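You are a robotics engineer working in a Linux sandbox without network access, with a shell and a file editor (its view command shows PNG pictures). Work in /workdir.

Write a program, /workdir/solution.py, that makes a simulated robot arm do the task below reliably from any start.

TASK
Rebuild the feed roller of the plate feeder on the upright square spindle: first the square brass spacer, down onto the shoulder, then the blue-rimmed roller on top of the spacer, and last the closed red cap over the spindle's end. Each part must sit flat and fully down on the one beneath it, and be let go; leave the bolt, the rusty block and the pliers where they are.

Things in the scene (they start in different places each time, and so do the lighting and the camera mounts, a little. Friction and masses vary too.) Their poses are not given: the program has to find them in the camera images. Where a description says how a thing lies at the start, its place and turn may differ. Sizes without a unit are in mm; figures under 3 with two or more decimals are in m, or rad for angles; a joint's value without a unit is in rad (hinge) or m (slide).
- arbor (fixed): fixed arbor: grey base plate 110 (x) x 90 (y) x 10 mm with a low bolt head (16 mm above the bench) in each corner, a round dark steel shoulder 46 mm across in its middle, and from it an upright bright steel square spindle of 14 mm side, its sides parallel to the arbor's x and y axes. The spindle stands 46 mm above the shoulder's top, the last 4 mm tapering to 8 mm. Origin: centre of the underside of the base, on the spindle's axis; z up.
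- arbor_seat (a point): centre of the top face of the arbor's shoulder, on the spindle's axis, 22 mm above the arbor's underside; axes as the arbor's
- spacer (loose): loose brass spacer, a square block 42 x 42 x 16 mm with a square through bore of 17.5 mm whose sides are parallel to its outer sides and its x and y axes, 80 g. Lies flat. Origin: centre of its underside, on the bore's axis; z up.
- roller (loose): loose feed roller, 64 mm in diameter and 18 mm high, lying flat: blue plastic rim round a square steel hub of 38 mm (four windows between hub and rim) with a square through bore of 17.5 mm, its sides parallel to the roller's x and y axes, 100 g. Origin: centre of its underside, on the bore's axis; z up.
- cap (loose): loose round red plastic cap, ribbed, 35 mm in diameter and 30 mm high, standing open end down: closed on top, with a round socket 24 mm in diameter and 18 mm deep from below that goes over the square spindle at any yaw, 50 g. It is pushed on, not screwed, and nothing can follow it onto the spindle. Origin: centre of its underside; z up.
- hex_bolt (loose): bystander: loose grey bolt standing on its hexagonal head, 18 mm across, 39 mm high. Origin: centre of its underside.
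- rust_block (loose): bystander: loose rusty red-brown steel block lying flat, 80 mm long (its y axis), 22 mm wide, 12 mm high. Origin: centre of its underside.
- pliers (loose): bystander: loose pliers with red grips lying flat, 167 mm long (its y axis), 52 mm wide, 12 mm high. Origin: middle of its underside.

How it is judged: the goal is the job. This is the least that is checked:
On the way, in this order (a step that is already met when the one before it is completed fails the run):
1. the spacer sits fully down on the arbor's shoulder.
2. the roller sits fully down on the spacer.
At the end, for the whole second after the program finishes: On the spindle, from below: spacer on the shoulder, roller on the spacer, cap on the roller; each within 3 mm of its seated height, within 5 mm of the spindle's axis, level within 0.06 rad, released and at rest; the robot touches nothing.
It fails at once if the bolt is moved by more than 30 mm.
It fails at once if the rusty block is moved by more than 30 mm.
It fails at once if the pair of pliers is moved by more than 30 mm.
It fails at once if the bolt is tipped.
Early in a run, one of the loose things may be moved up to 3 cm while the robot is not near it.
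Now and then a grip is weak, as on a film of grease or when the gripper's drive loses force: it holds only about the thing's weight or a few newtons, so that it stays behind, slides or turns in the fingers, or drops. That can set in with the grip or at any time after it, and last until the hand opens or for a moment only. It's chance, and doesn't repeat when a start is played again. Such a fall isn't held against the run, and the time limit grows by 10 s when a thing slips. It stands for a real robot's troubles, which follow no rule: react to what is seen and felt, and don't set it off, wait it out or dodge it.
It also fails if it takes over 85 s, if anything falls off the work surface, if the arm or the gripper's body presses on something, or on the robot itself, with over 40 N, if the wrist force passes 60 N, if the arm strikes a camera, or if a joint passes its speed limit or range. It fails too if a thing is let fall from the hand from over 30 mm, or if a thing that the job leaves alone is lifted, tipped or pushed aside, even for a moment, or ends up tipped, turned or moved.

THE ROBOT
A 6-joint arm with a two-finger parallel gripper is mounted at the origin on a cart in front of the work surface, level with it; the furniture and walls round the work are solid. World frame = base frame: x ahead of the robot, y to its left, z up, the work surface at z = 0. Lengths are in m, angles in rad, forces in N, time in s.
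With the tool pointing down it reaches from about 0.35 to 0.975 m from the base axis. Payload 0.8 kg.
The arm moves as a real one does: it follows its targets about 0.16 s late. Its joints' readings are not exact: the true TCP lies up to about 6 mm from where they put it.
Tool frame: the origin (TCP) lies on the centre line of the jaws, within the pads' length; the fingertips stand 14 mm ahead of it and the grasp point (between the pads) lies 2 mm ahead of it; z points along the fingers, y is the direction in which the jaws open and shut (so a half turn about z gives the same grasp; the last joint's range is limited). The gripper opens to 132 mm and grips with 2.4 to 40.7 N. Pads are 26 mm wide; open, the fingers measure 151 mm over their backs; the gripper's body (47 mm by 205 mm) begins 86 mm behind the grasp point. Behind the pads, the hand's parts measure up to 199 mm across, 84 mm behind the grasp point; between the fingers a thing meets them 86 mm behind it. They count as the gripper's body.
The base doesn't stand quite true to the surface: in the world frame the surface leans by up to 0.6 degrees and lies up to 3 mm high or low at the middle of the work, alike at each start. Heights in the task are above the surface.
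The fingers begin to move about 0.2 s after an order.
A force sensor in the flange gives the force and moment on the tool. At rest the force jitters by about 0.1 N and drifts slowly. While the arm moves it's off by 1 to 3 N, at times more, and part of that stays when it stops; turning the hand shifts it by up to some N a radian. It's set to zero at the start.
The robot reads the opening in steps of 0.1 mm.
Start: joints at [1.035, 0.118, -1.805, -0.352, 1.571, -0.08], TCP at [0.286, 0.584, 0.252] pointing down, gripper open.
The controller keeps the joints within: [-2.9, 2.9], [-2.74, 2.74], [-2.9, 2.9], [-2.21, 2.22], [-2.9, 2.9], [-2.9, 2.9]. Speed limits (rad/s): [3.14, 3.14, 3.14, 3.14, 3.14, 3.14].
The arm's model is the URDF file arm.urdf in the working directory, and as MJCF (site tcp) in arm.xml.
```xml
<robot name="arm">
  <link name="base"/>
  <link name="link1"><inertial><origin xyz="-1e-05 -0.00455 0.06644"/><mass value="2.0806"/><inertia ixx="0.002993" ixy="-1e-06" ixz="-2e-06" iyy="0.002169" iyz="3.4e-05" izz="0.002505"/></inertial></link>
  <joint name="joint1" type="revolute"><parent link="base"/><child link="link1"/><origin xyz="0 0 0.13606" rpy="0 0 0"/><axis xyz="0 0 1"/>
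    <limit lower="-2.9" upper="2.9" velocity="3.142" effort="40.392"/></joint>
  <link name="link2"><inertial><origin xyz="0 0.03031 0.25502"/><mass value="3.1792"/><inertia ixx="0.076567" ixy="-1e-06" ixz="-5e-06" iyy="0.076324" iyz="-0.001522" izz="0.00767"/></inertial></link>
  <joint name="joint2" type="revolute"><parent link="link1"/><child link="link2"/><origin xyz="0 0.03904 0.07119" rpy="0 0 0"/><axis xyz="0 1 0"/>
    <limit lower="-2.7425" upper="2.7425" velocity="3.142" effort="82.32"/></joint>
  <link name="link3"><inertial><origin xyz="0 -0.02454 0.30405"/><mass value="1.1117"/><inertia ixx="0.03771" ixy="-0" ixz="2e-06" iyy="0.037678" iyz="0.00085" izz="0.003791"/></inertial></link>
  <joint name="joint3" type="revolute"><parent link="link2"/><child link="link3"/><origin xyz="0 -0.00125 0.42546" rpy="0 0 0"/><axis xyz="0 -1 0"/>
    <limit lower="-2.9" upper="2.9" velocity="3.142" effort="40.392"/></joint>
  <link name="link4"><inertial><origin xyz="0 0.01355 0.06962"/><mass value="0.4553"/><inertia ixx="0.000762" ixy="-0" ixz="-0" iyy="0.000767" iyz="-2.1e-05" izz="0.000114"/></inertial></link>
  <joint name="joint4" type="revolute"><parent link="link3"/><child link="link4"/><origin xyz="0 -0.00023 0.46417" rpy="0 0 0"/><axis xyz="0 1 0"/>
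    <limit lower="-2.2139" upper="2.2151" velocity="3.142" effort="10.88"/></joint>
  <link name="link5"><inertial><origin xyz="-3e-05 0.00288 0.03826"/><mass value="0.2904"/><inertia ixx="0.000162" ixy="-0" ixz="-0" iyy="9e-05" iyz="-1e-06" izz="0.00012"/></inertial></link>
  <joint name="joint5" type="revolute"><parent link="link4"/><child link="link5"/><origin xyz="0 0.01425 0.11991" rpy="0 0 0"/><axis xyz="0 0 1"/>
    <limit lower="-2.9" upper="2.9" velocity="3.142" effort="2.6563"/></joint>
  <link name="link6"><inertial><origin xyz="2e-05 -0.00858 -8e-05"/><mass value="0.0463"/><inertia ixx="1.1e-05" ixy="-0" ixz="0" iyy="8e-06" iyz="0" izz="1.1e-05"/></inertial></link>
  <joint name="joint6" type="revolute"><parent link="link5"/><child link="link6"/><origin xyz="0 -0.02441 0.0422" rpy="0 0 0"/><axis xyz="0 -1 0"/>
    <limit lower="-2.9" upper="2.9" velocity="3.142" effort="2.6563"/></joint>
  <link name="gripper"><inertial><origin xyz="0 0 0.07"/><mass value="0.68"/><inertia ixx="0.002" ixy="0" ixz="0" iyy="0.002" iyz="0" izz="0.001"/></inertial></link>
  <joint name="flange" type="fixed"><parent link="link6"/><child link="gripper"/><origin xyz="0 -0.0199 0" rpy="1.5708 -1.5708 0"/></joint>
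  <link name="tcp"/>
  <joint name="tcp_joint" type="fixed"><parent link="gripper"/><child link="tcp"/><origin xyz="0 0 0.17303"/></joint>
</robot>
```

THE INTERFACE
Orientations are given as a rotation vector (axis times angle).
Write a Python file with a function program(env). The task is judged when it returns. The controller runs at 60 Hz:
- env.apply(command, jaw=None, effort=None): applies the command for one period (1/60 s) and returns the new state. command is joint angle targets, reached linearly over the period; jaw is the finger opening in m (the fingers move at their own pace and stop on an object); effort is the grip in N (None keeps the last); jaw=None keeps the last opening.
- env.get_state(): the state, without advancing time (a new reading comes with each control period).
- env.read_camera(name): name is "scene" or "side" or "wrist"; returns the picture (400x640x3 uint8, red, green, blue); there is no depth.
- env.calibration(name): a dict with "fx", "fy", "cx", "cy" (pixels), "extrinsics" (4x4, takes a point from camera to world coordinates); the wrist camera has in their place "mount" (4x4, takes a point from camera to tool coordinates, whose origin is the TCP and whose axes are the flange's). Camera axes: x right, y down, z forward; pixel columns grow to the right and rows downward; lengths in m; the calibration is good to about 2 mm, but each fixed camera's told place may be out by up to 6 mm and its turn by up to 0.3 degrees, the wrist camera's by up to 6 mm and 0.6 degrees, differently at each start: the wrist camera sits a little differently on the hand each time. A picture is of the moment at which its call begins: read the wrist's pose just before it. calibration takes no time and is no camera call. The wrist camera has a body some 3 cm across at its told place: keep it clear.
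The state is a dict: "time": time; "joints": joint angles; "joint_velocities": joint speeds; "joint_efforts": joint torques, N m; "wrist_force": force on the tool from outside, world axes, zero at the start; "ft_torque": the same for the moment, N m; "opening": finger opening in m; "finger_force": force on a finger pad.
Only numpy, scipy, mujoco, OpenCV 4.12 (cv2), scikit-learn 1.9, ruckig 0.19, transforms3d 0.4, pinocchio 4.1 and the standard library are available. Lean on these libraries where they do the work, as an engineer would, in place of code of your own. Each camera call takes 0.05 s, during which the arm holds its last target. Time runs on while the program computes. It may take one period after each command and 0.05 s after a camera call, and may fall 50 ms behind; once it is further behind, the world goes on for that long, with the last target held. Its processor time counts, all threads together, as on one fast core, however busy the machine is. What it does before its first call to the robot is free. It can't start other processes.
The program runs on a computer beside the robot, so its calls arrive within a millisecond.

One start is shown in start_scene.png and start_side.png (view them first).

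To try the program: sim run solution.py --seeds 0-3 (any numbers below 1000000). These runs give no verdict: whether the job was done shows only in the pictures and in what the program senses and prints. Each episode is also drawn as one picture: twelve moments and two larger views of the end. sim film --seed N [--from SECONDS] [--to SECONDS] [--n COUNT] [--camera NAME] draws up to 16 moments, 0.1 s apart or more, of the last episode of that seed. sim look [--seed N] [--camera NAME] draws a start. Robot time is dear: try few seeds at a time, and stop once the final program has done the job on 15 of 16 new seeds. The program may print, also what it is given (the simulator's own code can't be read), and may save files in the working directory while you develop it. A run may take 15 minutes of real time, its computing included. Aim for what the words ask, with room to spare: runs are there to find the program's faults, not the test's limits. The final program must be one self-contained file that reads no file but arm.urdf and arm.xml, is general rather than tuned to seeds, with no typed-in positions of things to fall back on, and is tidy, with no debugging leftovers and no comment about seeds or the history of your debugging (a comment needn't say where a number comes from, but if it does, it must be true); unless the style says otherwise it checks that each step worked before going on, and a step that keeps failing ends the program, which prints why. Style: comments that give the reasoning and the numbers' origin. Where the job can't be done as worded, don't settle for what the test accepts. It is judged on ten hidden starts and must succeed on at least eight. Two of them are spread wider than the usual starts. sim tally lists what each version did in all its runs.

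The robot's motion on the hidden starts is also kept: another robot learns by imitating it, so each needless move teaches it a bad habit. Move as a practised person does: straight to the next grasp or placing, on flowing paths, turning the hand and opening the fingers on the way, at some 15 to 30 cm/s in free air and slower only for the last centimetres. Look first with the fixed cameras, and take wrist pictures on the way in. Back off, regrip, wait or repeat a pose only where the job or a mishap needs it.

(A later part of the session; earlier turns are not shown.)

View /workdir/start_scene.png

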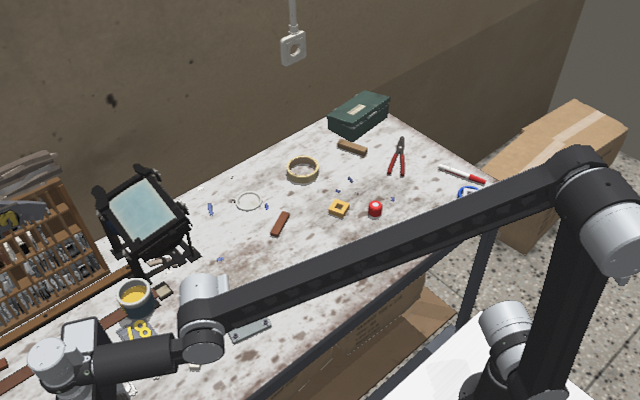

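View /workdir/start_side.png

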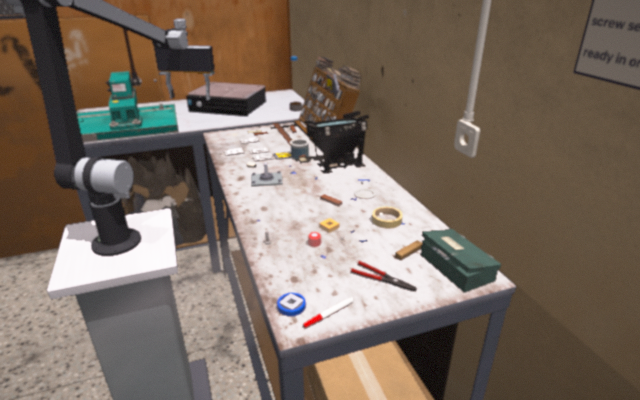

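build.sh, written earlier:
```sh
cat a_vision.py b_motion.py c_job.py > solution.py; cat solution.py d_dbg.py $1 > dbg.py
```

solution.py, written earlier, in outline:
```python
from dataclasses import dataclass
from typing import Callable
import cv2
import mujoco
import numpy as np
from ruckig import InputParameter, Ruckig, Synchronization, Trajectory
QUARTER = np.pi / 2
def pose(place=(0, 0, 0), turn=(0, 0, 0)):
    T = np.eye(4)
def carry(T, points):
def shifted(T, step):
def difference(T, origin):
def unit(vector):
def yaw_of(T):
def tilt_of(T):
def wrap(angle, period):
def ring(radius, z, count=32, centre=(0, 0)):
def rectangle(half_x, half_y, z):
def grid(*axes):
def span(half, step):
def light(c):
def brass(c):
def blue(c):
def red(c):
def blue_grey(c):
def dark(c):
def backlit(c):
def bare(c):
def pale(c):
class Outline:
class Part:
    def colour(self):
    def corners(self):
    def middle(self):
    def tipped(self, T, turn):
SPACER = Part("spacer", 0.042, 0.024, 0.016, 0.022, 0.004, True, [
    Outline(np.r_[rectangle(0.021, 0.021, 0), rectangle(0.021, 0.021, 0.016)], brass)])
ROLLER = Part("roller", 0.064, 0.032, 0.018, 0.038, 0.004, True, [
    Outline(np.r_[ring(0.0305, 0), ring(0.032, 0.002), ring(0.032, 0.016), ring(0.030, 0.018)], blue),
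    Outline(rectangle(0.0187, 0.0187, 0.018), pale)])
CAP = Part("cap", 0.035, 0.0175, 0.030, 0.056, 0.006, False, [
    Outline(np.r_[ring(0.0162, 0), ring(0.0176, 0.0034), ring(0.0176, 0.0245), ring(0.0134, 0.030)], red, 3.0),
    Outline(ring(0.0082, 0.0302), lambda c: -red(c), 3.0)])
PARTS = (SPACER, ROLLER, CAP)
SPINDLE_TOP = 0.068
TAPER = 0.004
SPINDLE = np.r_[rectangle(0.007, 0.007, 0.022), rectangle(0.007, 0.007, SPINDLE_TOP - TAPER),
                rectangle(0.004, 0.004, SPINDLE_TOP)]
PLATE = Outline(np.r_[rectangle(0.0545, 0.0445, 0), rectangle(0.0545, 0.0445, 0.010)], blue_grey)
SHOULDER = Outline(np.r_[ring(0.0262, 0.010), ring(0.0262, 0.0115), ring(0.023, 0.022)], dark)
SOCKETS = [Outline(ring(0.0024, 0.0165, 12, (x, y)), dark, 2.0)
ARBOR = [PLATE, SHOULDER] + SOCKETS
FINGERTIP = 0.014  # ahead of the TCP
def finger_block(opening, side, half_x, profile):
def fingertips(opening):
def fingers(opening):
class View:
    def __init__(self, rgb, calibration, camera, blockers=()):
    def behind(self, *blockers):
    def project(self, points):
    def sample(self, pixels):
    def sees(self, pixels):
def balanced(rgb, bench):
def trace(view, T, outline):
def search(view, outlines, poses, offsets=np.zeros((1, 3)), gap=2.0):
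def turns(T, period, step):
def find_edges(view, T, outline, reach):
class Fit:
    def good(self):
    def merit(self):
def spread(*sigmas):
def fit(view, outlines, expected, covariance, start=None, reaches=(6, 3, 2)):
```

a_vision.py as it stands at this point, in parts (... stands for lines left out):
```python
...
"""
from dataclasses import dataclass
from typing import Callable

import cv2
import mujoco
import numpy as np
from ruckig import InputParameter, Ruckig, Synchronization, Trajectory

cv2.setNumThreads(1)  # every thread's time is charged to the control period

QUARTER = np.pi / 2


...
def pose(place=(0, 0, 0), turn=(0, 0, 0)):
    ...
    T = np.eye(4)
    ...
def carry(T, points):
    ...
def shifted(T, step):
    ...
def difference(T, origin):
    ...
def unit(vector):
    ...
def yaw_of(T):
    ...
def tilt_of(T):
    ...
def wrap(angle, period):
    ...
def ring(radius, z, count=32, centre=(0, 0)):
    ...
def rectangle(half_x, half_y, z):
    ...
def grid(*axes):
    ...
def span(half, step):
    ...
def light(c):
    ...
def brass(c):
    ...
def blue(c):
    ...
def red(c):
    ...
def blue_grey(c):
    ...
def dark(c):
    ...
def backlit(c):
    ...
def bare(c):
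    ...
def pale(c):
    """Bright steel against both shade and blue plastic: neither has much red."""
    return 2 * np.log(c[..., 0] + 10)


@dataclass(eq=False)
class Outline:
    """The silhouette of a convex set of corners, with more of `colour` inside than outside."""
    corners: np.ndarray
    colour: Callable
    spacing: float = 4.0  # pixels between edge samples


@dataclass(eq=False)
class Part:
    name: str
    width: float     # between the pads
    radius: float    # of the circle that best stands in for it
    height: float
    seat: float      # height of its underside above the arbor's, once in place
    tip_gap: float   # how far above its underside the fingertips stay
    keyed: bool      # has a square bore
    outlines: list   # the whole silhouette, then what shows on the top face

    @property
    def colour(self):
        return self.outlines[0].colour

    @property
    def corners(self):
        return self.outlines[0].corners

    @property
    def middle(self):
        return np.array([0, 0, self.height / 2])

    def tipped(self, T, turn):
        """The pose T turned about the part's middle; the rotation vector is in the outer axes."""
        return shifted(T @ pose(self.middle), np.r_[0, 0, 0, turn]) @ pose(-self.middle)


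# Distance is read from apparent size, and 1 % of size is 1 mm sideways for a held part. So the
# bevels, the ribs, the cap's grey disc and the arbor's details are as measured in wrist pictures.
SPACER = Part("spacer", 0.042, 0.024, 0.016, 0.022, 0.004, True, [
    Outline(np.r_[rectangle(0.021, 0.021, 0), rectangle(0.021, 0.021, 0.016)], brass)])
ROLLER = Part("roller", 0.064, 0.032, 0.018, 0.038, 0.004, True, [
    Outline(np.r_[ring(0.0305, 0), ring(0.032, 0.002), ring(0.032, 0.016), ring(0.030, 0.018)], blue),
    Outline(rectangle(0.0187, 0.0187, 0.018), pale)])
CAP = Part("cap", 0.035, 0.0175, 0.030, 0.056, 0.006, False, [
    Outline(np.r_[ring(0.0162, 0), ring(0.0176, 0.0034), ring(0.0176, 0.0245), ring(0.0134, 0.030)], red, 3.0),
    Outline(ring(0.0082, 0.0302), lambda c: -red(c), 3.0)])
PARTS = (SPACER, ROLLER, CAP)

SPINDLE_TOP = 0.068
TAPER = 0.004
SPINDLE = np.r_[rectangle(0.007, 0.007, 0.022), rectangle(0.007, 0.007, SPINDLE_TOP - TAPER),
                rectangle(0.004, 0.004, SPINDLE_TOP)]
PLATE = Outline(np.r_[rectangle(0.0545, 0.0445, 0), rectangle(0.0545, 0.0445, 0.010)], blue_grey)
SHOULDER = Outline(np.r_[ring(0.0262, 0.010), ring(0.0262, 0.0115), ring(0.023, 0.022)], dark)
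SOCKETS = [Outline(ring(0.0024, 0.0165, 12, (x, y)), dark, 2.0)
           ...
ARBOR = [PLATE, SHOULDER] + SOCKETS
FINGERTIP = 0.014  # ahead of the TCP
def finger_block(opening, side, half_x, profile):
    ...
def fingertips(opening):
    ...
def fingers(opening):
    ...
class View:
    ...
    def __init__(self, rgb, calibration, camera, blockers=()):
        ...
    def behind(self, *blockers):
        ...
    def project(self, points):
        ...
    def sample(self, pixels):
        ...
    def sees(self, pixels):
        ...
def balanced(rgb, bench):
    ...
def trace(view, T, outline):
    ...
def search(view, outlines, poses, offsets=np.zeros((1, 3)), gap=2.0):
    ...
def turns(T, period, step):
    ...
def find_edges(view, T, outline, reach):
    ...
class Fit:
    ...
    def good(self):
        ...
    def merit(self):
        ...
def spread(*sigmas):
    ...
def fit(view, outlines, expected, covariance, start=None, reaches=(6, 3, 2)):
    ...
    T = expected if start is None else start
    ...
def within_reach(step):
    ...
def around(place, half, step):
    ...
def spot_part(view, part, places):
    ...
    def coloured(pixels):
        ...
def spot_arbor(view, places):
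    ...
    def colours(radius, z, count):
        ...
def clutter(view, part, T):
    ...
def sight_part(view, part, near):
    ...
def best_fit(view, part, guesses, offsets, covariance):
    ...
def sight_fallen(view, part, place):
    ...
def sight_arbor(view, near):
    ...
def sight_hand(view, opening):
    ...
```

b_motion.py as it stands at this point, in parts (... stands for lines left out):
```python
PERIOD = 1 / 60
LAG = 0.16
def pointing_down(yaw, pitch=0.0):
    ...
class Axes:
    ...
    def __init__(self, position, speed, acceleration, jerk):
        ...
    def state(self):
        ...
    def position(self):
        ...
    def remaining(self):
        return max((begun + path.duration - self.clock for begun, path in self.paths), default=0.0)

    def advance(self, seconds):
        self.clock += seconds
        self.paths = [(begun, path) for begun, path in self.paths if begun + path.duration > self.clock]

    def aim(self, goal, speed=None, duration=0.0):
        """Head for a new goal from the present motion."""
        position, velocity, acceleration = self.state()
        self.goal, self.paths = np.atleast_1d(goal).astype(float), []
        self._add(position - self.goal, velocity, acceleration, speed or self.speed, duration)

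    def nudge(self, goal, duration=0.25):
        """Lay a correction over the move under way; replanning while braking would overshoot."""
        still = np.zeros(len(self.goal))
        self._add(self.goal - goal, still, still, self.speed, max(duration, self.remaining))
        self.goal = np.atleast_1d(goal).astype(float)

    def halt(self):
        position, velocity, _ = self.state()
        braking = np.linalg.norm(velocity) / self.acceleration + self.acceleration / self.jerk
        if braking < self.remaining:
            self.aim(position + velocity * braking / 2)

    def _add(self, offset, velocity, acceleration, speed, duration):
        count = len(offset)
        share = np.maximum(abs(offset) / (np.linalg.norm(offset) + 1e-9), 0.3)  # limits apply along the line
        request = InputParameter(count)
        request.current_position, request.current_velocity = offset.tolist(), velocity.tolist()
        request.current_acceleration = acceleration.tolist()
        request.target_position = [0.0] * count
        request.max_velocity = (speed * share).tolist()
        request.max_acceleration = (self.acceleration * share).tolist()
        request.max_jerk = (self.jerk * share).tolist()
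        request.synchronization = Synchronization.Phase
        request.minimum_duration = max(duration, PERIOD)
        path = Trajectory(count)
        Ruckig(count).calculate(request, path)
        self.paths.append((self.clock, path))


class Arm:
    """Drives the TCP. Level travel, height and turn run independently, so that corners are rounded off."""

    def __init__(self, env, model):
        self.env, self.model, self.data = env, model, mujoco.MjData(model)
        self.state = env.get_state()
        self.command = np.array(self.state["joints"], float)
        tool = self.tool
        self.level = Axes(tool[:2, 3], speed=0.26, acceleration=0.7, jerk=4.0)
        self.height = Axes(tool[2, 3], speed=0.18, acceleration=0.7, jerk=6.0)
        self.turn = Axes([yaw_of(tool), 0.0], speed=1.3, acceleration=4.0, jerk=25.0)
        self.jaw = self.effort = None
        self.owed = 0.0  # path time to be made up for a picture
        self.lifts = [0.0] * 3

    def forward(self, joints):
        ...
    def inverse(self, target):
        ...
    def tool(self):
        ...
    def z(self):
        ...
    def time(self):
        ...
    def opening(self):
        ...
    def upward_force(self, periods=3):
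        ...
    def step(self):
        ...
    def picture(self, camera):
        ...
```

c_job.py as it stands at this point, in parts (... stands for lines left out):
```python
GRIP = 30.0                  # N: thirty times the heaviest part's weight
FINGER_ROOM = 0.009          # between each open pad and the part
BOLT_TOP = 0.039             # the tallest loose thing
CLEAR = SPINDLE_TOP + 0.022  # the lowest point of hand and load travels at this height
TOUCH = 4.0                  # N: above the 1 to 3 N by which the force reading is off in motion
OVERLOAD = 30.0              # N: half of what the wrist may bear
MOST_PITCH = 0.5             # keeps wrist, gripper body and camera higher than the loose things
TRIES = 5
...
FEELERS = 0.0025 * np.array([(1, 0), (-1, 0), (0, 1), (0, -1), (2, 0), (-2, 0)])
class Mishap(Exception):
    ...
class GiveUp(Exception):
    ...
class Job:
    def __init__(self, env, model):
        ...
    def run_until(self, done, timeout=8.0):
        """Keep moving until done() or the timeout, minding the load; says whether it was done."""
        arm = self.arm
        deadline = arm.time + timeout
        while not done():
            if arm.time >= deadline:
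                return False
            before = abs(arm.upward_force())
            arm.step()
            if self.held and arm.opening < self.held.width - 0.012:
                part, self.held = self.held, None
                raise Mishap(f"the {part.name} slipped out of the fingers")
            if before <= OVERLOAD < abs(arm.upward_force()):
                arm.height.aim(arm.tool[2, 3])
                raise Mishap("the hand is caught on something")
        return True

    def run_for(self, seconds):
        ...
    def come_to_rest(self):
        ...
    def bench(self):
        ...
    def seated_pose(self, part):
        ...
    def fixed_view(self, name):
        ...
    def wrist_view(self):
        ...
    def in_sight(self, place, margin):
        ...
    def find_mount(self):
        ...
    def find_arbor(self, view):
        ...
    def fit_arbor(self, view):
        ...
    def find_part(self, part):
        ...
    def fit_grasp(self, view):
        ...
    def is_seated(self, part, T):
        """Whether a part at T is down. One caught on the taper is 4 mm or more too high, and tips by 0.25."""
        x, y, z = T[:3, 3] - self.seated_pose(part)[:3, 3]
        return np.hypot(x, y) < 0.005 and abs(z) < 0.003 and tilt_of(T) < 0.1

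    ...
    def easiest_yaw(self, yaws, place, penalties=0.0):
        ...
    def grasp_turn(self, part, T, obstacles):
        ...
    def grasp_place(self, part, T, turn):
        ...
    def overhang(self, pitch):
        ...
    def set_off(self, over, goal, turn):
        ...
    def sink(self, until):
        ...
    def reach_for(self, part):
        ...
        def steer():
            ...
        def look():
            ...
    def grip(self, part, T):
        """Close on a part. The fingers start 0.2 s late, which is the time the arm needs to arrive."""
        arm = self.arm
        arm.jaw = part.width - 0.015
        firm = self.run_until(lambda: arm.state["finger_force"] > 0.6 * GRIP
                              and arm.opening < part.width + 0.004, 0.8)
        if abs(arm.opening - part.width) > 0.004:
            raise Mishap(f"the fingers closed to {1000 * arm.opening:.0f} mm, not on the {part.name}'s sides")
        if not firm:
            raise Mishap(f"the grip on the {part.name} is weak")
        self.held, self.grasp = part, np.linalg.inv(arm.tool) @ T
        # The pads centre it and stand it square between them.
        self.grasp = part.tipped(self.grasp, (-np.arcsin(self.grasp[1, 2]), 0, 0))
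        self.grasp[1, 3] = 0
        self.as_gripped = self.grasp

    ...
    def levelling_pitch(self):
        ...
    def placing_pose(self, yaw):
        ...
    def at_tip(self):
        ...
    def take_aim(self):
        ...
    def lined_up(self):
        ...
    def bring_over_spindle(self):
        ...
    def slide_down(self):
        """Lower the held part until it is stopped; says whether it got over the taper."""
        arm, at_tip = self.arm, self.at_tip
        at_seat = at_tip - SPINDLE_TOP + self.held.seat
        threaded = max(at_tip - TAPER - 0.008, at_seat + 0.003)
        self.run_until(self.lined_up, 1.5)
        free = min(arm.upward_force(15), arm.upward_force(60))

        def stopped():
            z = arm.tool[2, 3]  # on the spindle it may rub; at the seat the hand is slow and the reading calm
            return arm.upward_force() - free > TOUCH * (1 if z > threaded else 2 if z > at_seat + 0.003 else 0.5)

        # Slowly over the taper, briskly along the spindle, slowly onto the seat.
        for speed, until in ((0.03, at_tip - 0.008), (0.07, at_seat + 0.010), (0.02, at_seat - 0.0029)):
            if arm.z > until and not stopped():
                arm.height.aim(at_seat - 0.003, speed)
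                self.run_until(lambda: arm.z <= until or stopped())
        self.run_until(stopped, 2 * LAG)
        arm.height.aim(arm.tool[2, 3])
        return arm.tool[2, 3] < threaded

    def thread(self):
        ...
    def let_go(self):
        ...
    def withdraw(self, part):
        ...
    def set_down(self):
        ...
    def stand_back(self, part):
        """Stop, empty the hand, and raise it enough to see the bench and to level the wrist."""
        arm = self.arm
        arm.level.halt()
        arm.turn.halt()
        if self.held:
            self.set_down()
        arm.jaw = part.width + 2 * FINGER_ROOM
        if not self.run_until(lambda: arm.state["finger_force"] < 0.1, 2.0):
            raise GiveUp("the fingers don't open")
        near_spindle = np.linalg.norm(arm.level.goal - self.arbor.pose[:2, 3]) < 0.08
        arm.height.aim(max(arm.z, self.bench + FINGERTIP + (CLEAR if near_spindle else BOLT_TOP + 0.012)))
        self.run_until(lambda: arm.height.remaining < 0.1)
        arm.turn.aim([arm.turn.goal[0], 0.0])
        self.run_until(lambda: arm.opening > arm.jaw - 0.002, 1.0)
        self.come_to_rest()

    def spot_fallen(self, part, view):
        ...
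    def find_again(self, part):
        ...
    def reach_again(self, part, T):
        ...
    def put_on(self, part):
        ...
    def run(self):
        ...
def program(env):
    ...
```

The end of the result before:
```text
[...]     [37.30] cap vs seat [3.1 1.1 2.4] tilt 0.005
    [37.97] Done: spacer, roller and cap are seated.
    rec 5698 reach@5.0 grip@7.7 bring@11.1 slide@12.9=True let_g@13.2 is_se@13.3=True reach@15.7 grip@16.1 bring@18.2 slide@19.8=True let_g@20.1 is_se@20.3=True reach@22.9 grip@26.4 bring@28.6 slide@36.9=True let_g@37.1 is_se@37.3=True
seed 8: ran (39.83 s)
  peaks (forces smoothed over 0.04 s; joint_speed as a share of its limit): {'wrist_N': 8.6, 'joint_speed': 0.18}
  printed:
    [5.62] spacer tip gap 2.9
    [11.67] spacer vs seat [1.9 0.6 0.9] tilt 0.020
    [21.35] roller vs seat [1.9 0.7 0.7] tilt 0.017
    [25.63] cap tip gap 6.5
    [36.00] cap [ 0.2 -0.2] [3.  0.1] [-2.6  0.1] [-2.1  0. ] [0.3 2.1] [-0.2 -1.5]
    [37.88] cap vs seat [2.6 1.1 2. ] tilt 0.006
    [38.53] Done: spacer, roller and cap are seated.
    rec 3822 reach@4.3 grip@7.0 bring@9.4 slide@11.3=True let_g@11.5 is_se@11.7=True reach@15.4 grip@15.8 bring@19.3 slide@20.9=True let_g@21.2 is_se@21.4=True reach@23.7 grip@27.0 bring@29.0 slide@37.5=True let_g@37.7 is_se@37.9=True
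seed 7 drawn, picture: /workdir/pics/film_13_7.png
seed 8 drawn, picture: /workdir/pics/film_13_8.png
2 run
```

```bash
cd /workdir; sed -i 's/ring(0.0162, 0), ring(0.0176, 0.0034), ring(0.0176, 0.0245), ring(0.0134, 0.030)/ring(0.0163, 0), ring(0.01775, 0.0034), ring(0.01775, 0.0247), ring(0.0135, 0.0302)/; s/ring(0.0082, 0.0302)/ring(0.00827, 0.0304)/; s/0.004, True/0.0045, True/' a_vision.py
cat > x_aim.py <<'E'
_pp=Job.placing_pose
def pp(s,yaw):
    p,t=_pp(s,yaw); off={'spacer':(.0038,0),'roller':(0.001,-.004),'cap':(-.0045,.001)}[s.held.name]
    return p+pointing_down(t[0])[:3,:2]@off,t
Job.placing_pose=pp
E
cat > x_drop.py <<'E'
_done={};_rng=[]
def _tamper(j,e):
    if not _job: return j,e
    s=_job[0]
    if not _rng: _rng.append(np.random.default_rng(int(abs(_rec['cal_side']['extrinsics'][0,3])*1e7)).uniform(0.0,.13,3))
    if s.held and s.held.name not in _done and s.arm.z>.08 and np.linalg.norm(s.arm.tool[:2,3]-s.arbor.pose[:2,3])<.005+_rng[0][PARTS.index(s.held)]:
        _done[s.held.name]=(_now[0],s.held.width);print('INJECT drop',s.held.name,_rng[0][PARTS.index(s.held)].round(3))
    for t,w in _done.values():
        if _now[0]-t<.2: return w+.003,e
    return j,e
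E
sh build.sh x_aim.py; sim run dbg.py --seeds 9; sh build.sh x_drop.py; sim run dbg.py --seeds 10
```

```text
seed 9: ran (37.27 s)
  peaks (forces smoothed over 0.04 s; joint_speed as a share of its limit): {'wrist_N': 28.2, 'joint_speed': 0.34}
  printed:
    [7.48] The spacer has caught on the spindle's end.
    [9.15] The spacer has caught on the spindle's end.
    [12.40] spacer vs seat [1.8 0.7 1.5] tilt 0.031
    [19.65] The roller has caught on the spindle's end.
    [22.05] The roller has caught on the spindle's end.
    [23.68] The roller has caught on the spindle's end.
    [27.20] roller vs seat [1.1 1.3 2.3] tilt 0.042
    [35.32] cap vs seat [-1.6 -1.4  0.9] tilt 0.006
    [35.97] Done: spacer, roller and cap are seated.
    rec 6083 reach@4.1 grip@4.4 bring@6.5 slide@7.5=False slide@9.2=False slide@12.0=True let_g@12.2 is_se@12.4=True reach@15.8 grip@16.1 bring@18.8 slide@19.6=False slide@22.1=False slide@23.7=False slide@26.8=True let_g@27.0 is_se@27.2=True reach@30.2 grip@30.6 bring@33.5 slide@34.9=True let_g@35.2 is_se@35.3=True
seed 9 drawn, picture: /workdir/pics/film_14_9.png
1 run
seed 10: ran (41.88 s, 0.63 s of it while the program computed)
  peaks (forces smoothed over 0.04 s; joint_speed as a share of its limit): {'wrist_N': 15.22, 'joint_speed': 0.5}
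  printed:
    [5.68] INJECT drop spacer 0.038
    [6.12] Mishap: the spacer doesn't lie in the fingers as it should.
    [6.22] Mishap: the spacer slipped out of the fingers.
    [7.94] spacer vs seat [  19.1 -102.6  -22.2] tilt 0.004
    [15.15] spacer vs seat [2.4 1.1 1.5] tilt 0.005
    [20.35] INJECT drop roller 0.077
    [20.65] Mishap: the roller hangs askew in the fingers.
    [20.90] Mishap: the roller slipped out of the fingers.
    [26.37] roller vs seat [-43.3 -85.3 -37.7] tilt 0.015
    [33.36] roller vs seat [2.5 0.7 2.1] tilt 0.050
    [37.96] INJECT drop cap 0.008
    [38.51] Mishap: the cap slipped out of the fingers.
    [40.51] Stopped: the fingers don't open.
    rec 4068 reach@4.1 grip@4.4 find_@7.9 is_se@7.9=False grip@11.1 bring@12.9 slide@14.8=True let_g@15.0 is_se@15.2=True reach@18.1 grip@18.4 find_@26.4 is_se@26.4=False grip@29.3 bring@30.8 slide@33.0=True let_g@33.2 is_se@33.4=True reach@35.7 grip@36.1 bring@38.3
seed 10 drawn, picture: /workdir/pics/film_15_10.png
1 run
```

```bash
cd /workdir; python show.py 4068 l 37.9 40.6 | awk 'NR<16||NR%5==0'; python show.py 4068 l 5.6 6.4;python show.py 4068 p 20 27; python show.py 6083 l 18.6 22.4 | awk 'NR%2'; python show.py 6083 s
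```

View /workdir/pics/film_15_10.png

View /workdir/m1.png

```text
37.98 [561.6  69.2 111.1] [551.9  65.9 107.3] [ 0.6  1.4 -2.2] [-5.4 -0.4 -1.5] 34.5 30.0
38.02 [561.5  69.4 109.8] [555.1  68.4 108.5] [ 0.5  1.  -1.7] [-4.6  0.8  0.7] 34.5 30.0
38.08 [561.4  69.6 108.1] [557.3  70.9 109.3] [ 0.3  1.  -1.2] [ 4.7  0.4 -0.3] 34.5 30.0
38.12 [561.4  69.7 106.3] [558.5  70.4 109. ] [ 0.6  0.6 -0.7] [-6.1  0.7 -0.5] 34.5 30.0
38.17 [561.4  69.8 104.6] [558.9  70.  107.7] [ 0.4  0.5 -0.6] [-5.3  4.   0.4] 35.4 0.0
38.23 [561.4  69.8 102.8] [559.5  69.6 106.5] [ 1.1  0.9 -0.6] [-7.   5.   2.1] 37.1 0.0
38.27 [561.4  69.8 101.1] [560.4  69.5 105.7] [ 0.5  0.8 -0.5] [-6.7  2.5  0.7] 37.6 0.0
38.33 [561.4  69.8  98.4] [561.1  69.7 104.6] [ 0.3  0.8 -0.6] [-5.6  2.7 -0.8] 37.9 0.0
38.42 [561.1  69.7  95.8] [562.1  69.7 101.8] [ 0.2  0.7 -0.4] [-5.3  3.3  1.2] 33.6 0.0
38.48 [560.4  69.5  94.1] [562.8  69.7 100.9] [ 0.4  0.9 -0.3] [-6.4  4.2 -0.6] 25.8 0.0
38.52 [559.8  69.4  92.5] [563.8  70.1 100.4] [-1.4  0.6  3. ] [-7.4 36.9 -0. ] 22.0 3.0
38.58 [559.5  69.3  91.8] [565.1  70.2 100.7] [-4.   0.5  6.3] [-9.9 99.7  0.7] 20.7 4.1
38.62 [559.5  69.3  91.7] [565.5  70.4 100.8] [-6.6  0.2 10.3] [-12.  160.4   2.2] 20.3 6.6
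38.67 [559.5  69.3  91.7] [565.8  70.4 100.8] [-8.4  0.4 12.1] [-12.1 192.6   2.7] 20.2 7.9
38.73 [559.5  69.3  91.7] [566.   70.4 100.9] [-6.7 -0.   9.4] [-11.1 159.8   5.3] 21.0 4.7
38.98 [559.5  69.3  91.7] [566.2  68.5  98.3] [-0.3  2.2  4.5] [24.3 27.7  1.8] 52.2 2.4
39.23 [559.5  69.3  91.7] [559.7  74.8  92. ] [0.3 3.6 1.1] [45.5 10.   0.8] 53.0 1.4
39.48 [559.5  69.3  91.7] [560.   74.3  92.3] [0.4 3.9 2.3] [64.2  9.8 -1.2] 53.0 2.1
39.73 [559.5  69.3  91.7] [559.1  74.8  91.5] [0.2 3.9 2.2] [74.4 10.1 -0.2] 53.0 2.2
39.98 [559.5  69.3  91.7] [558.9  74.9  91.4] [0.3 4.2 2.2] [71.   9.3 -0.1] 53.0 2.2
40.23 [559.5  69.3  91.7] [558.9  75.   91.4] [0.6 4.1 2.4] [72.1  9.3 -0.1] 53.0 2.2
40.48 [559.5  69.3  91.7] [558.9  75.   91.3] [0.4 4.4 2.3] [71.5 10.3  0.8] 53.0 2.2
5.62 [573.   51.2 105.1] [590.6  17.9 103.7] [-0.8  0.2 -1.2] [-4.2  2.3 -2. ] 41.9 30.0
5.67 [569.1  57.8 105.1] [584.4  30.7 103.6] [-0.   0.3 -1.4] [-0.1  2.9 -1.3] 41.9 30.0
5.72 [566.   63.  105.1] [578.6  41.3 103.5] [-0.3 -0.7 -1.2] [-2.7  4.8 -1.4] 41.9 30.0
5.77 [563.6  67.1 105.1] [573.6  51.  103.7] [-0.7  0.5 -1.6] [-4.4  3.   0.6] 41.9 30.0
5.87 [562.2  69.7 105.1] [566.8  62.1 104.3] [-0.2  0.  -1.8] [-4.1  6.9  0.4] 41.9 30.0
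5.92 [561.9  70.4 104.3] [565.   63.8 104.7] [-0.  -0.3 -0.3] [-4.8  4.3  0.5] 43.3 0.0
5.97 [561.8  70.4 102.8] [564.3  67.2 105.4] [-0.7  0.1  0. ] [-2.5  3.  -0.6] 44.4 0.0
6.02 [561.8  70.4 101.1] [563.8  70.7 105.6] [-0.4  0.7  0. ] [1.8 2.6 0.1] 44.8 0.0
6.07 [561.8  70.4  99.3] [563.2  70.9 104.8] [-0.5 -0.1 -0.5] [-3.8  1.1 -1.5] 45.0 0.0
6.12 [561.8  70.4  96.7] [562.5  69.7 103.9] [-0.5 -0.6 -1.1] [-3.5  3.8 -0.5] 42.6 0.0
6.22 [561.9  70.2  94.5] [563.4  68.5 103.2] [-0.5 -0.4 -0.4] [-4.4  1.  -1.1] 29.9 0.0
6.27 [562.4  69.5  94.3] [563.3  68.6 101.7] [-0.3 -0.8 -0.4] [-5.2  1.6 -0.8] 28.1 0.0
6.32 [563.   68.5  95.6] [562.7  69.   99.4] [ 0.3 -0.8 -1.2] [-3.7  3.   0.3] 27.4 0.0
6.37 [563.4  67.8  98.1] [562.1  69.4  97.5] [-0.5 -0.2 -1.1] [-4.6  3.2 -0.6] 27.1 0.0
18.62 [588.8 131.9 104.8] [588.6 134.7 110.9] [-2.9 -2.3 -1.7] [-4.1 -0.4  6.9] 64.0 29.3
18.72 [588.9 131.8 101.3] [589.2 134.8 110.6] [-3.3 -2.3 -1.5] [-3.3  0.9  7.5] 64.0 29.3
18.82 [588.9 131.8  96.9] [589.  135.2 106.9] [-3.5 -2.2 -1.1] [0.2 0.7 7.3] 64.0 29.3
18.97 [588.9 131.5  92.6] [588.5 133.1  99.4] [-3.2 -2.  -1.2] [-3.3  1.6  7. ] 64.0 29.3
19.07 [588.9 131.2  90.3] [589.  132.4  95.6] [-3.  -2.9 -1.4] [-2.6 -1.2  6.7] 64.0 29.3
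19.17 [588.9 131.2  90. ] [588.5 131.5  91.7] [-3.6 -2.8 -1.8] [-3.3  1.2  6.7] 64.0 29.3
19.27 [588.9 131.2  87.6] [588.8 131.2  90.5] [-2.8 -2.1 -1.7] [-2.2  0.8  6.6] 64.0 29.3
19.37 [588.9 131.2  84.6] [589.4 131.2  89.2] [-3.  -2.4 -1.2] [-2.2 -0.8  6.1] 64.0 29.3
19.47 [588.9 131.2  81.6] [588.9 131.1  86.1] [-2.8 -2.1 -1.2] [-1.1  0.9  7.3] 64.0 29.3
19.57 [588.9 131.2  78.6] [589.7 130.9  84.4] [-5.3 -3.   2. ] [-8.7 44.2  5.8] 64.2 29.3
19.67 [588.9 131.2  73.5] [590.9 130.6  83.2] [-10.9  -3.   10.4] [-25.2 160.7   3.5] 64.2 30.0
19.77 [588.9 131.2  66.9] [592.  130.2  82.4] [-15.8  -3.3  16.7] [-42.  270.   -0.4] 64.2 30.1
19.87 [588.9 131.2  64.3] [595.1 128.2  79. ] [-8.3 -3.2  7.8] [-40.6 121.3   3. ] 64.2 30.0
19.97 [588.9 131.2  68.6] [590.7 127.1  67.6] [-1.4 -1.7 -2.4] [  3.4 -43.5   6.6] 64.2 30.0
20.07 [588.9 131.2  78.1] [591.  126.7  67.6] [-3.6 -1.8  0.6] [17.   5.   6.8] 64.2 30.0
20.17 [588.9 131.2  87.2] [590.7 126.9  70.9] [ 5.1 -1.  -4. ] [  20.2 -160.8    6.2] 64.2 30.0
20.27 [588.9 131.2  90.8] [590.6 126.8  78.6] [ 5.  -0.9 -3.8] [  32.1 -169.     7. ] 64.2 30.0
20.37 [588.9 131.2  91. ] [590.6 126.9  84.2] [ 4.3 -0.8 -3.5] [  25.1 -167.3    7.1] 64.2 30.0
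20.47 [588.9 131.2  91. ] [589.6 126.7  85.8] [ 2.9 -1.4 -1.7] [  18.1 -130.2    7.2] 64.2 30.0
20.62 [589.1 131.1  91. ] [588.9 126.5  86.4] [ 1.2 -1.5 -0.4] [ 13.4 -96.2   6.3] 64.2 30.0
20.72 [590.6 130.4  91. ] [588.7 126.7  86.8] [ 2.9 -1.6 -1.9] [  13.3 -121.1    6.2] 64.2 30.0
20.82 [591.3 130.1  91. ] [589.  126.9  87. ] [-2.1 -2.2 -1.5] [  0.7 -17.2   6.3] 64.2 30.0
20.92 [591.3 130.1  91. ] [590.2 127.3  87.4] [-2.9 -2.5 -1.6] [-2.6  0.6  6.7] 64.2 30.0
21.02 [591.3 130.1  91. ] [591.1 127.8  87.7] [-2.6 -2.7 -2.1] [-0.7  4.5  7.3] 64.2 30.0
21.12 [591.3 130.1  91. ] [590.7 128.4  88.8] [-3.8 -2.3 -2.4] [ 0.2 15.8  6.6] 64.2 30.0
21.22 [591.3 130.1  91. ] [591.5 130.   91.6] [-3.2 -2.6 -2. ] [ 2.3 17.   7.1] 64.2 30.0
21.32 [591.3 130.1  91. ] [589.8 133.   91.2] [-3.6 -2.7 -2.3] [ 2.3 24.1  6.2] 64.2 30.0
21.42 [591.3 130.1  91. ] [589.6 137.1  92.1] [-4.  -1.2 -1.6] [19.2 26.4 11.8] 64.2 30.0
21.52 [591.3 130.1  91. ] [591.1 132.3  92.7] [-3.7 -2.8 -1.8] [-5.4 21.7  4.6] 64.2 30.0
21.62 [591.3 130.1  91. ] [591.3 130.   92. ] [-3.6 -2.6 -1.6] [-5.  23.1  4.9] 64.2 30.0
21.72 [591.3 130.1  89.1] [591.6 129.2  91.6] [-3.6 -2.6 -1.2] [-3.  23.7  5.8] 64.2 30.0
21.82 [591.3 130.1  86.1] [591.7 129.6  90.3] [-3.4 -2.4 -0.7] [-0.4 22.6  7.1] 64.2 30.0
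21.92 [591.3 130.1  83.1] [591.4 129.8  87.4] [-3.2 -2.2 -1.3] [ 1.6 24.5  7.6] 64.2 30.0
22.02 [591.3 130.1  80.1] [592.  129.8  85.6] [-4.3 -2.6  0.6] [-2.5 29.   5.2] 64.2 30.0
22.12 [591.3 130.1  77.4] [592.6 129.9  85. ] [-11.2  -2.6   8.4] [-26.5 136.6 -13.8] 64.3 30.1
22.22 [591.3 130.1  78.6] [593.3 129.7  84.3] [-15.   -2.8  12.7] [-36.8 181.8 -21.3] 64.3 30.1
22.32 [591.3 130.1  84.2] [593.4 129.7  84.2] [-13.6  -3.3  11.2] [-47.7 157.8 -21.2] 64.3 30.1
gaps []
```

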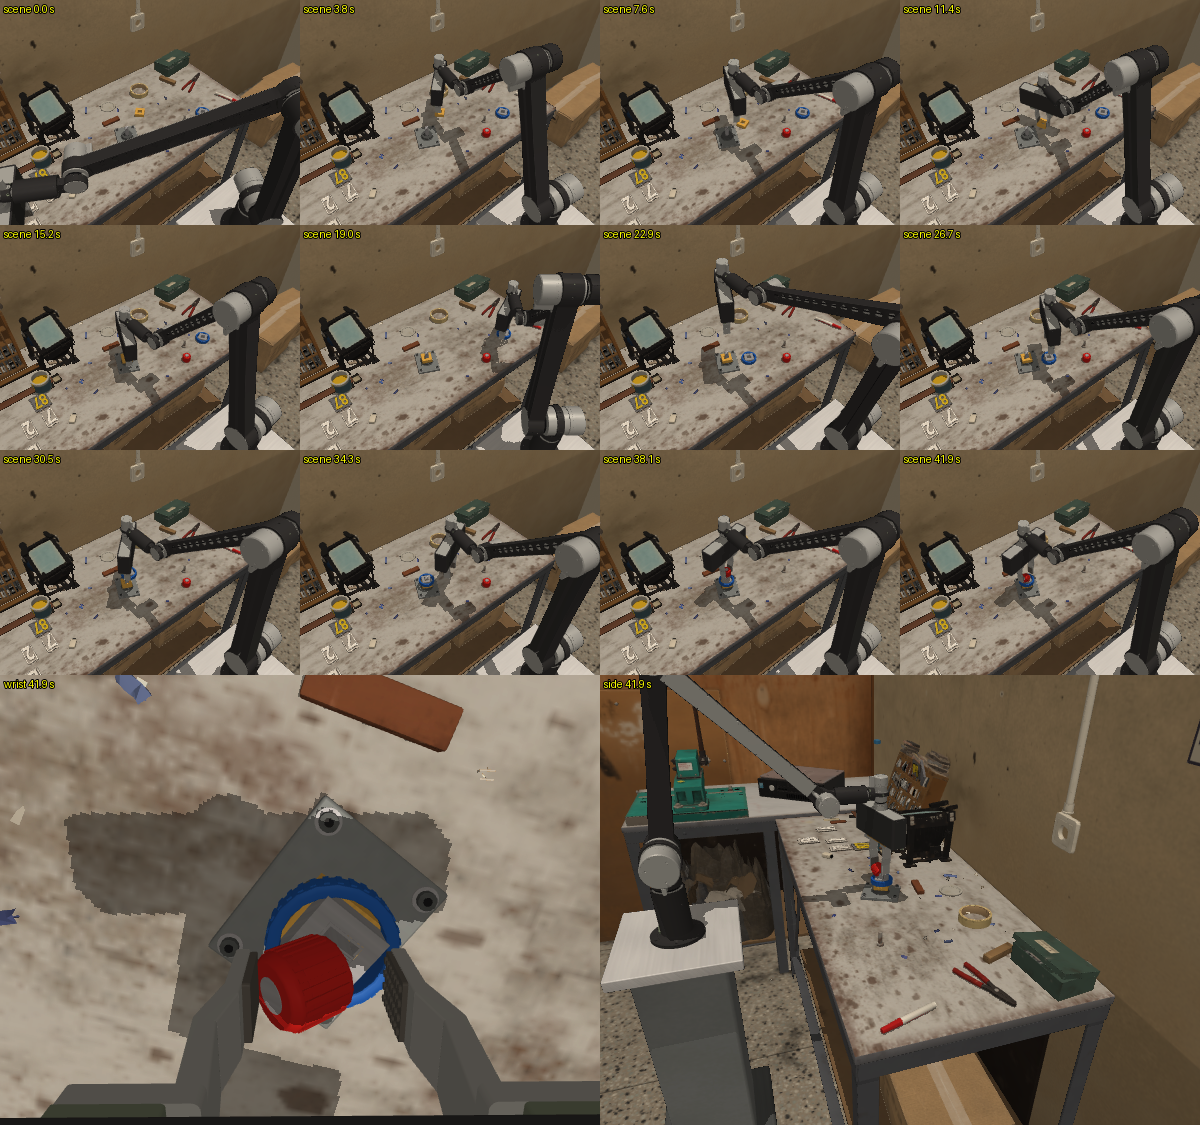

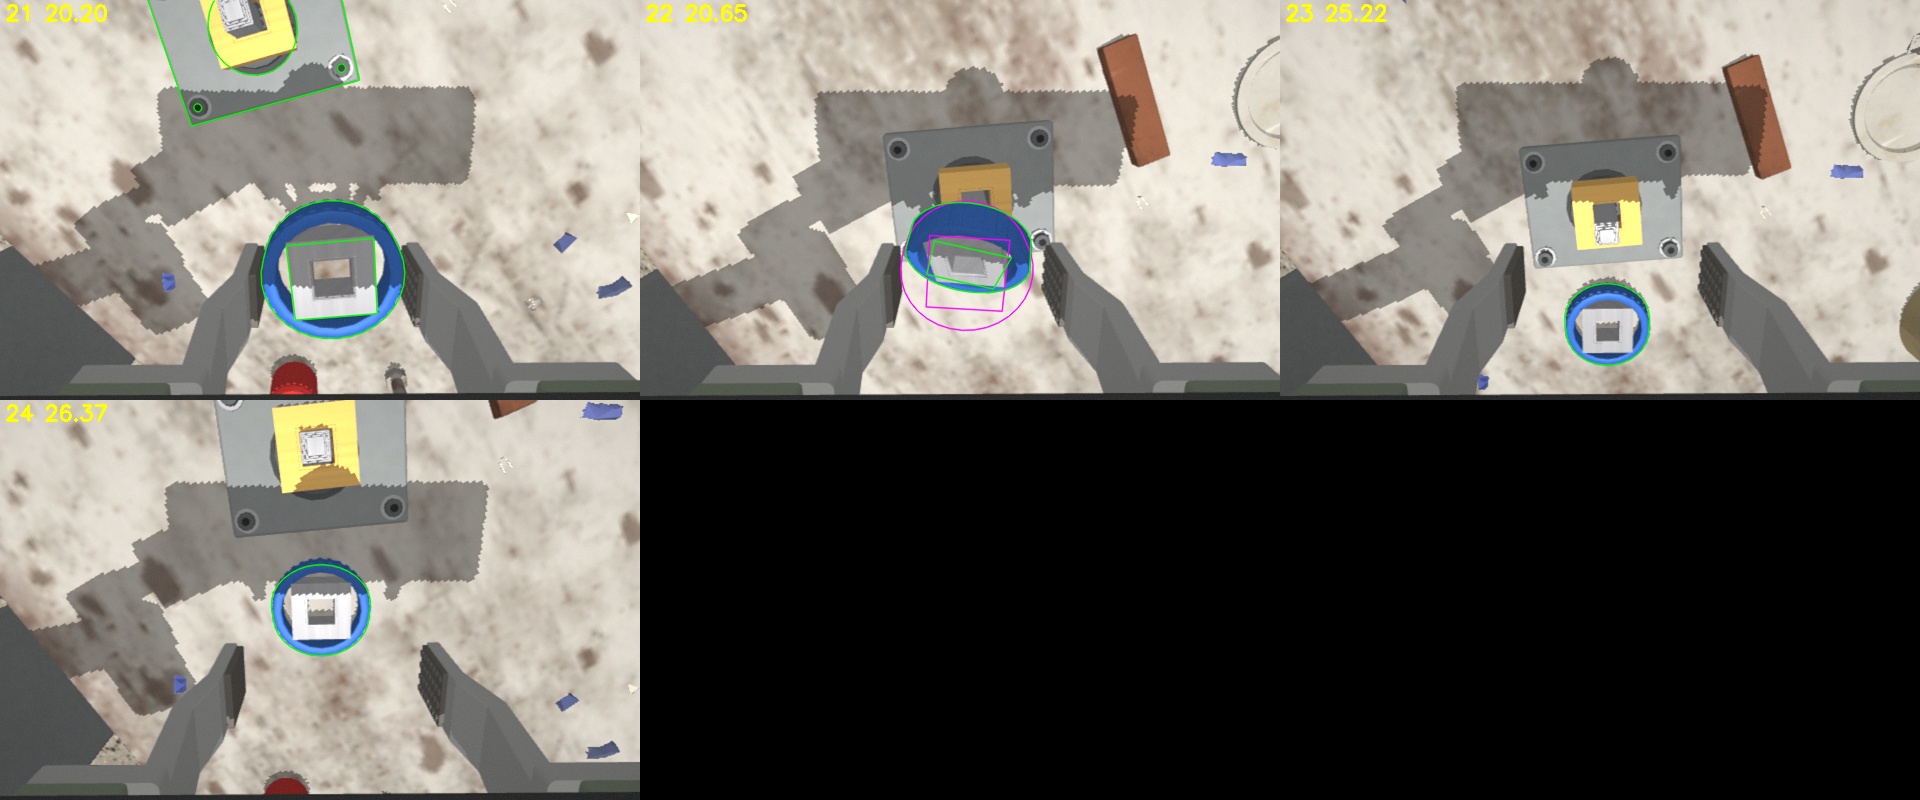

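```bash
cd /workdir; python show.py 4068 l 20.6 25 | awk 'NR%6==0' | cut -c1-50; python - <<'E'
s=open('b_motion.py').read()
a=s.index('    def aim(');b=s.index('class Arm')
s=s[:a]+'''    def aim(self, goal, speed=None, duration=0.0):
        """Head for a new goal from the present motion."""
        if len(self.goal) > 1:
            # Synchronising several axes from a moving start can swing wide; braking plus a straight line can't.
            self.halt()
            self.nudge(goal, duration)
            return
        position, velocity, acceleration = self.state()
        self.goal = np.array([goal], float)
        self.paths = [self._plan(position - goal, velocity, acceleration, speed or self.speed, duration)]

    def nudge(self, goal, duration=0.25):
        """Lay a straight correction over the move under way; replanning while braking would overshoot."""
        still = np.zeros(len(self.goal))
        self.paths.append(self._plan(self.goal - goal, still, still, self.speed, max(duration, self.remaining)))
        self.goal = np.atleast_1d(goal).astype(float)

    def halt(self):
        """Brake to a stop, wherever that is."""
        position, velocity, acceleration = self.state()
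        _, trial = self._plan(0 * position, velocity, acceleration, self.speed, braking=True)
        run_out = np.array(trial.at_time(trial.duration)[0])
        self.goal = position + run_out
        self.paths = [self._plan(-run_out, velocity, acceleration, self.speed, braking=True)]

    def _plan(self, offset, velocity, acceleration, speed, duration=0.0, braking=False):
        count = len(offset)
        line = velocity if braking else offset
        share = np.maximum(unit(abs(line) + 1e-9), 0.3)  # the limits apply along the line, not to each axis
        request = InputParameter(count)
        request.current_position, request.current_velocity = offset.tolist(), velocity.tolist()
        request.current_acceleration = acceleration.tolist()
        request.target_position = [0.0] * count
        request.max_velocity = (speed * share).tolist()
        request.max_acceleration = (self.acceleration * share).tolist()
        request.max_jerk = (self.jerk * share).tolist()
        if braking:
            request.control_interface, request.synchronization = ControlInterface.Velocity, Synchronization.No
        else:
            request.synchronization, request.minimum_duration = Synchronization.Phase, duration or None
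        path = Trajectory(count)
        Ruckig(count).calculate(request, path)
        return self.clock, path


'''+s[b:]
open('b_motion.py','w').write(s)
s=open('a_vision.py').read()
s=s.replace("from ruckig import Input","from ruckig import ControlInterface, Input")
open('a_vision.py','w').write(s)
s=open('c_job.py').read()
s=s.replace("self.held.width - 0.012:","self.held.width - 0.006:").replace("arm.jaw = part.width - 0.015","arm.jaw = part.width - 0.008  # little more than needed: fingers that lose a part then don't bat it about")
s=s.replace("TRIES = 5","TRIES = 6")
s=s.replace("((0.03, at_tip - 0.008), (0.07,","((0.03, at_tip - 0.015), (0.07,")
s=s.replace("        # Slowly over the taper, briskly along the spindle, slowly onto the seat.\n","        # Slowly over the taper, briskly along the spindle, slowly onto the seat. The changes of pace\n        # allow for the arm's being 5 to 10 mm behind its orders.\n")
s=s.replace('''        x, y, z = T[:3, 3] - self.seated_pose(part)[:3, 3]
        return np.hypot(x, y) < 0.005 and abs(z) < 0.003 and tilt_of(T) < 0.1''','''        x, y, z = T[:3, 3] - self.seated_pose(part)[:3, 3]
        return np.hypot(x, y) < 0.006 and abs(z) < 0.004 and tilt_of(T) < 0.12''')
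s=s.replace('''"""Whether a part at T is down. One caught on the taper is 4 mm or more too high, and tips by 0.25."""''','''"""Whether a part seen at T is down, allowing for the picture's error.

        The bores are loose, so only the taper can hold a part up. That leaves the spacer or roller
        20 mm or more too high, and the cap 8 mm too high or tipped by 0.27 (measured).
        """''')
s=s.replace('''        arm.level.halt()
        arm.turn.halt()
        if self.held:
            self.set_down()
        arm.jaw = part.width + 2 * FINGER_ROOM
        if not self.run_until(lambda: arm.state["finger_force"] < 0.1, 2.0):
            raise GiveUp("the fingers don't open")
''','''        for axes in (arm.level, arm.turn):
            axes.halt()
        if arm.height.goal[0] < arm.tool[2, 3]:
            arm.height.aim(arm.tool[2, 3])
        else:
            arm.height.halt()
        if self.held:
            self.run_for(0.4)  # time to stop, and for the fingers to tell if the part has already gone
            self.set_down()
        arm.jaw = part.width + 2 * FINGER_ROOM
        self.run_until(lambda: arm.state["finger_force"] < 0.1, 0.6)
''')
open('c_job.py','w').write(s)
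E
sh build.sh x_drop.py; cat > t9.py <<'E'
from solution import *
rng=np.random.default_rng(0)
for n,lim in((2,(.26,.7,4)),(1,(.18,.7,6)),(2,(1.3,4,25))):
  worst=np.zeros(4)
  for k in range(1500):
    a=Axes(np.zeros(n),*lim);P=[a.position];G=[a.goal]
    for j in range(5):
        g=a.goal+rng.normal(size=n)*rng.choice([0,1e-9,1e-5,1e-3,.03,.2])*(rng.random(n)>.2)*lim[0]/.26;c=rng.integers(4)
        if c==0:a.aim(g if n>1 else g[0],duration=rng.uniform(-.1,1.5) if n>1 or j==0 else 0)
        elif c==1:a.aim(g if n>1 else g[0],speed=rng.choice([.02,.07,.18]))
        elif c==2:a.nudge(a.goal+(g-a.goal)*.05)
        else:a.halt()
        G.append(a.goal)
        for i in range(rng.integers(0,60)):a.advance(PERIOD);P.append(a.position)
    P=np.array(P);G=np.array(G)
    worst=np.maximum(worst,[max((P.max(0)-G.max(0)).max(),(G.min(0)-P.min(0)).max()),np.linalg.norm(np.diff(P,axis=0),axis=1).max()*60,abs(np.diff(P,2,axis=0)).max()*3600,0])
  print(worst)
E
python t9.py && sim run dbg.py --seeds 10-12
```

```text
20.92 [561.6  68.4 121.6] [559.5  70.2 110.5] [-1.
21.22 [561.6  68.4 171.9] [561.1  68.8 141.6] [-0.
21.52 [561.6  68.4 220. ] [561.7  68.9 194.3] [ 0.
21.82 [561.6  68.4 249.5] [561.4  68.8 233.5] [-0.
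22.12 [561.6  68.4 260. ] [561.6  68.7 255.8] [-0.
22.42 [561.6  68.4 251.8] [561.5  68.7 258.8] [-0.
22.72 [561.6  68.4 235.7] [562.8  68.8 248.3] [-0.
23.02 [561.6  68.4 219.5] [561.8  68.7 228.2] [ 0.
23.32 [561.6  68.4 203.3] [561.7  68.3 211.5] [-0.
23.62 [561.6  68.4 187.1] [561.7  68.3 195.3] [ 0.
23.92 [561.6  68.4 170.9] [561.7  68.3 179.1] [ 0.
24.22 [561.6  68.4 154.7] [561.7  68.2 162.9] [-0.
24.52 [561.6  68.4 138.5] [561.7  68.2 146.7] [-0.
24.82 [561.6  68.4 123. ] [561.7  68.2 130.5] [-0.
[0.00519843 0.40643307 1.23968342 0.        ]
[9.77114227e-11 1.95533814e-01 1.09968140e+00 0.00000000e+00]
[0.02721701 2.546371   7.99477417 0.        ]
seed 10: ran (36.62 s, 0.88 s of it while the program computed)
  peaks (forces smoothed over 0.04 s; joint_speed as a share of its limit): {'wrist_N': 10.14, 'joint_speed': 0.29}
  printed:
    [5.68] INJECT drop spacer 0.038
    [6.12] Mishap: the spacer doesn't lie in the fingers as it should.
    [6.20] Mishap: the spacer slipped out of the fingers.
    [7.88] spacer vs seat [  4.2 -96.  -21.5] tilt 0.003
    [14.61] spacer vs seat [2.4 1.3 1.6] tilt 0.001
    [19.86] INJECT drop roller 0.077
    [20.16] Mishap: the roller hangs askew in the fingers.
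    [20.39] Mishap: the roller slipped out of the fingers.
    [22.12] roller vs seat [-50.6 -81.2 -37.3] tilt 0.032
    [29.04] roller vs seat [2.5 1.  2.1] tilt 0.049
    [33.73] INJECT drop cap 0.008
    [34.26] Mishap: the cap slipped out of the fingers.
    [34.84] cap vs seat [0.7 1.4 0.6] tilt 0.005
    [35.26] Done: spacer, roller and cap are seated.
    rec 4068 reach@4.1 grip@4.4 find_@7.9 is_se@7.9=False grip@10.6 bring@12.3 slide@14.2=True let_g@14.5 is_se@14.6=True reach@17.6 grip@17.9 find_@22.1 is_se@22.1=False grip@25.0 bring@26.7 slide@28.6=True let_g@28.9 is_se@29.0=True reach@31.5 grip@31.8 bring@34.1 find_@34.8 is_se@34.8=True
seed 11: ran (64.43 s, 2.49 s of it while the program computed)
  peaks (forces smoothed over 0.04 s; joint_speed as a share of its limit): {'wrist_N': 9.19, 'joint_speed': 0.49}
  printed:
    [7.85] INJECT drop spacer 0.026
    [8.37] Mishap: the spacer doesn't lie in the fingers as it should.
    [8.43] Mishap: the spacer slipped out of the fingers.
    [10.19] spacer vs seat [-66.8  94.5 -23.6] tilt 0.026
    [17.91] spacer vs seat [2.7 1.2 2. ] tilt 0.018
    [21.93] INJECT drop roller 0.013
    [22.46] Mishap: the roller slipped out of the fingers.
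    [27.17] roller vs seat [-0.9 -1.   1.5] tilt 0.018
    [33.65] INJECT drop cap 0.073
    [34.07] Mishap: the cap doesn't lie in the fingers as it should.
    [34.17] Mishap: the cap slipped out of the fingers.
    [35.88] cap vs seat [-43.3 -51.9 -25.7] tilt 3.120
    [39.31] Mishap: the cap has fallen over and must be stood up.
    [46.94] cap vs seat [ -22.9 -454.8  -39.3] tilt 1.495
    [49.77] Mishap: the cap has fallen over and must be stood up.
    [55.54] cap vs seat [ -39.4 -473.   -56.2] tilt 0.012
    [62.39] cap vs seat [2.  0.8 1.3] tilt 0.014
    [63.04] Done: spacer, roller and cap are seated.
    rec 0885 reach@4.9 grip@5.2 find_@10.2 is_se@10.2=False grip@13.2 bring@15.0 slide@17.5=True let_g@17.8 is_se@17.9=True reach@20.0 grip@20.4 bring@22.3 find_@27.2 is_se@27.2=True reach@30.9 grip@31.3 find_@35.9 is_se@35.9=False grip@39.3 let_g@44.3 set_d@44.3 find_@46.9 is_se@46.9=False grip@49.8 let_g@53.9 set_d@53.9 find_@55.5 is_se@55.5=False grip@57.5 bring@60.6 slide@62.0=True let_g@62.2 is_se@62.4=True
seed 12: ran (34.83 s, 1.88 s of it while the program computed)
  peaks (forces smoothed over 0.04 s; joint_speed as a share of its limit): {'wrist_N': 6.97, 'joint_speed': 0.33}
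  printed:
    [7.27] INJECT drop spacer 0.007
    [7.83] Mishap: the spacer slipped out of the fingers.
    [8.53] spacer vs seat [-0.9  0.2  1.1] tilt 0.007
    [16.69] INJECT drop roller 0.127
    [17.16] Mishap: the roller doesn't lie in the fingers as it should.
    [17.23] Mishap: the roller slipped out of the fingers.
    [19.38] roller vs seat [ -17.9 -113.3  -38.8] tilt 0.019
    [26.27] roller vs seat [1.5 1.5 0.6] tilt 0.014
    [31.79] INJECT drop cap 0.022
    [32.41] Mishap: the cap slipped out of the fingers.
    [33.01] cap vs seat [-2.2  1.2  0.1] tilt 0.009
    [33.45] Done: spacer, roller and cap are seated.
    rec 7990 reach@4.4 grip@4.7 bring@7.5 find_@8.5 is_se@8.5=True reach@13.4 grip@13.7 find_@19.4 is_se@19.4=False grip@22.5 bring@24.2 slide@25.9=True let_g@26.1 is_se@26.3=True reach@29.4 grip@29.7 bring@32.3 find_@33.0 is_se@33.0=True
seed 10 drawn, picture: /workdir/pics/film_18_10.png
seed 11 drawn, picture: /workdir/pics/film_18_11.png
seed 12 drawn, picture: /workdir/pics/film_18_12.png
3 run
```

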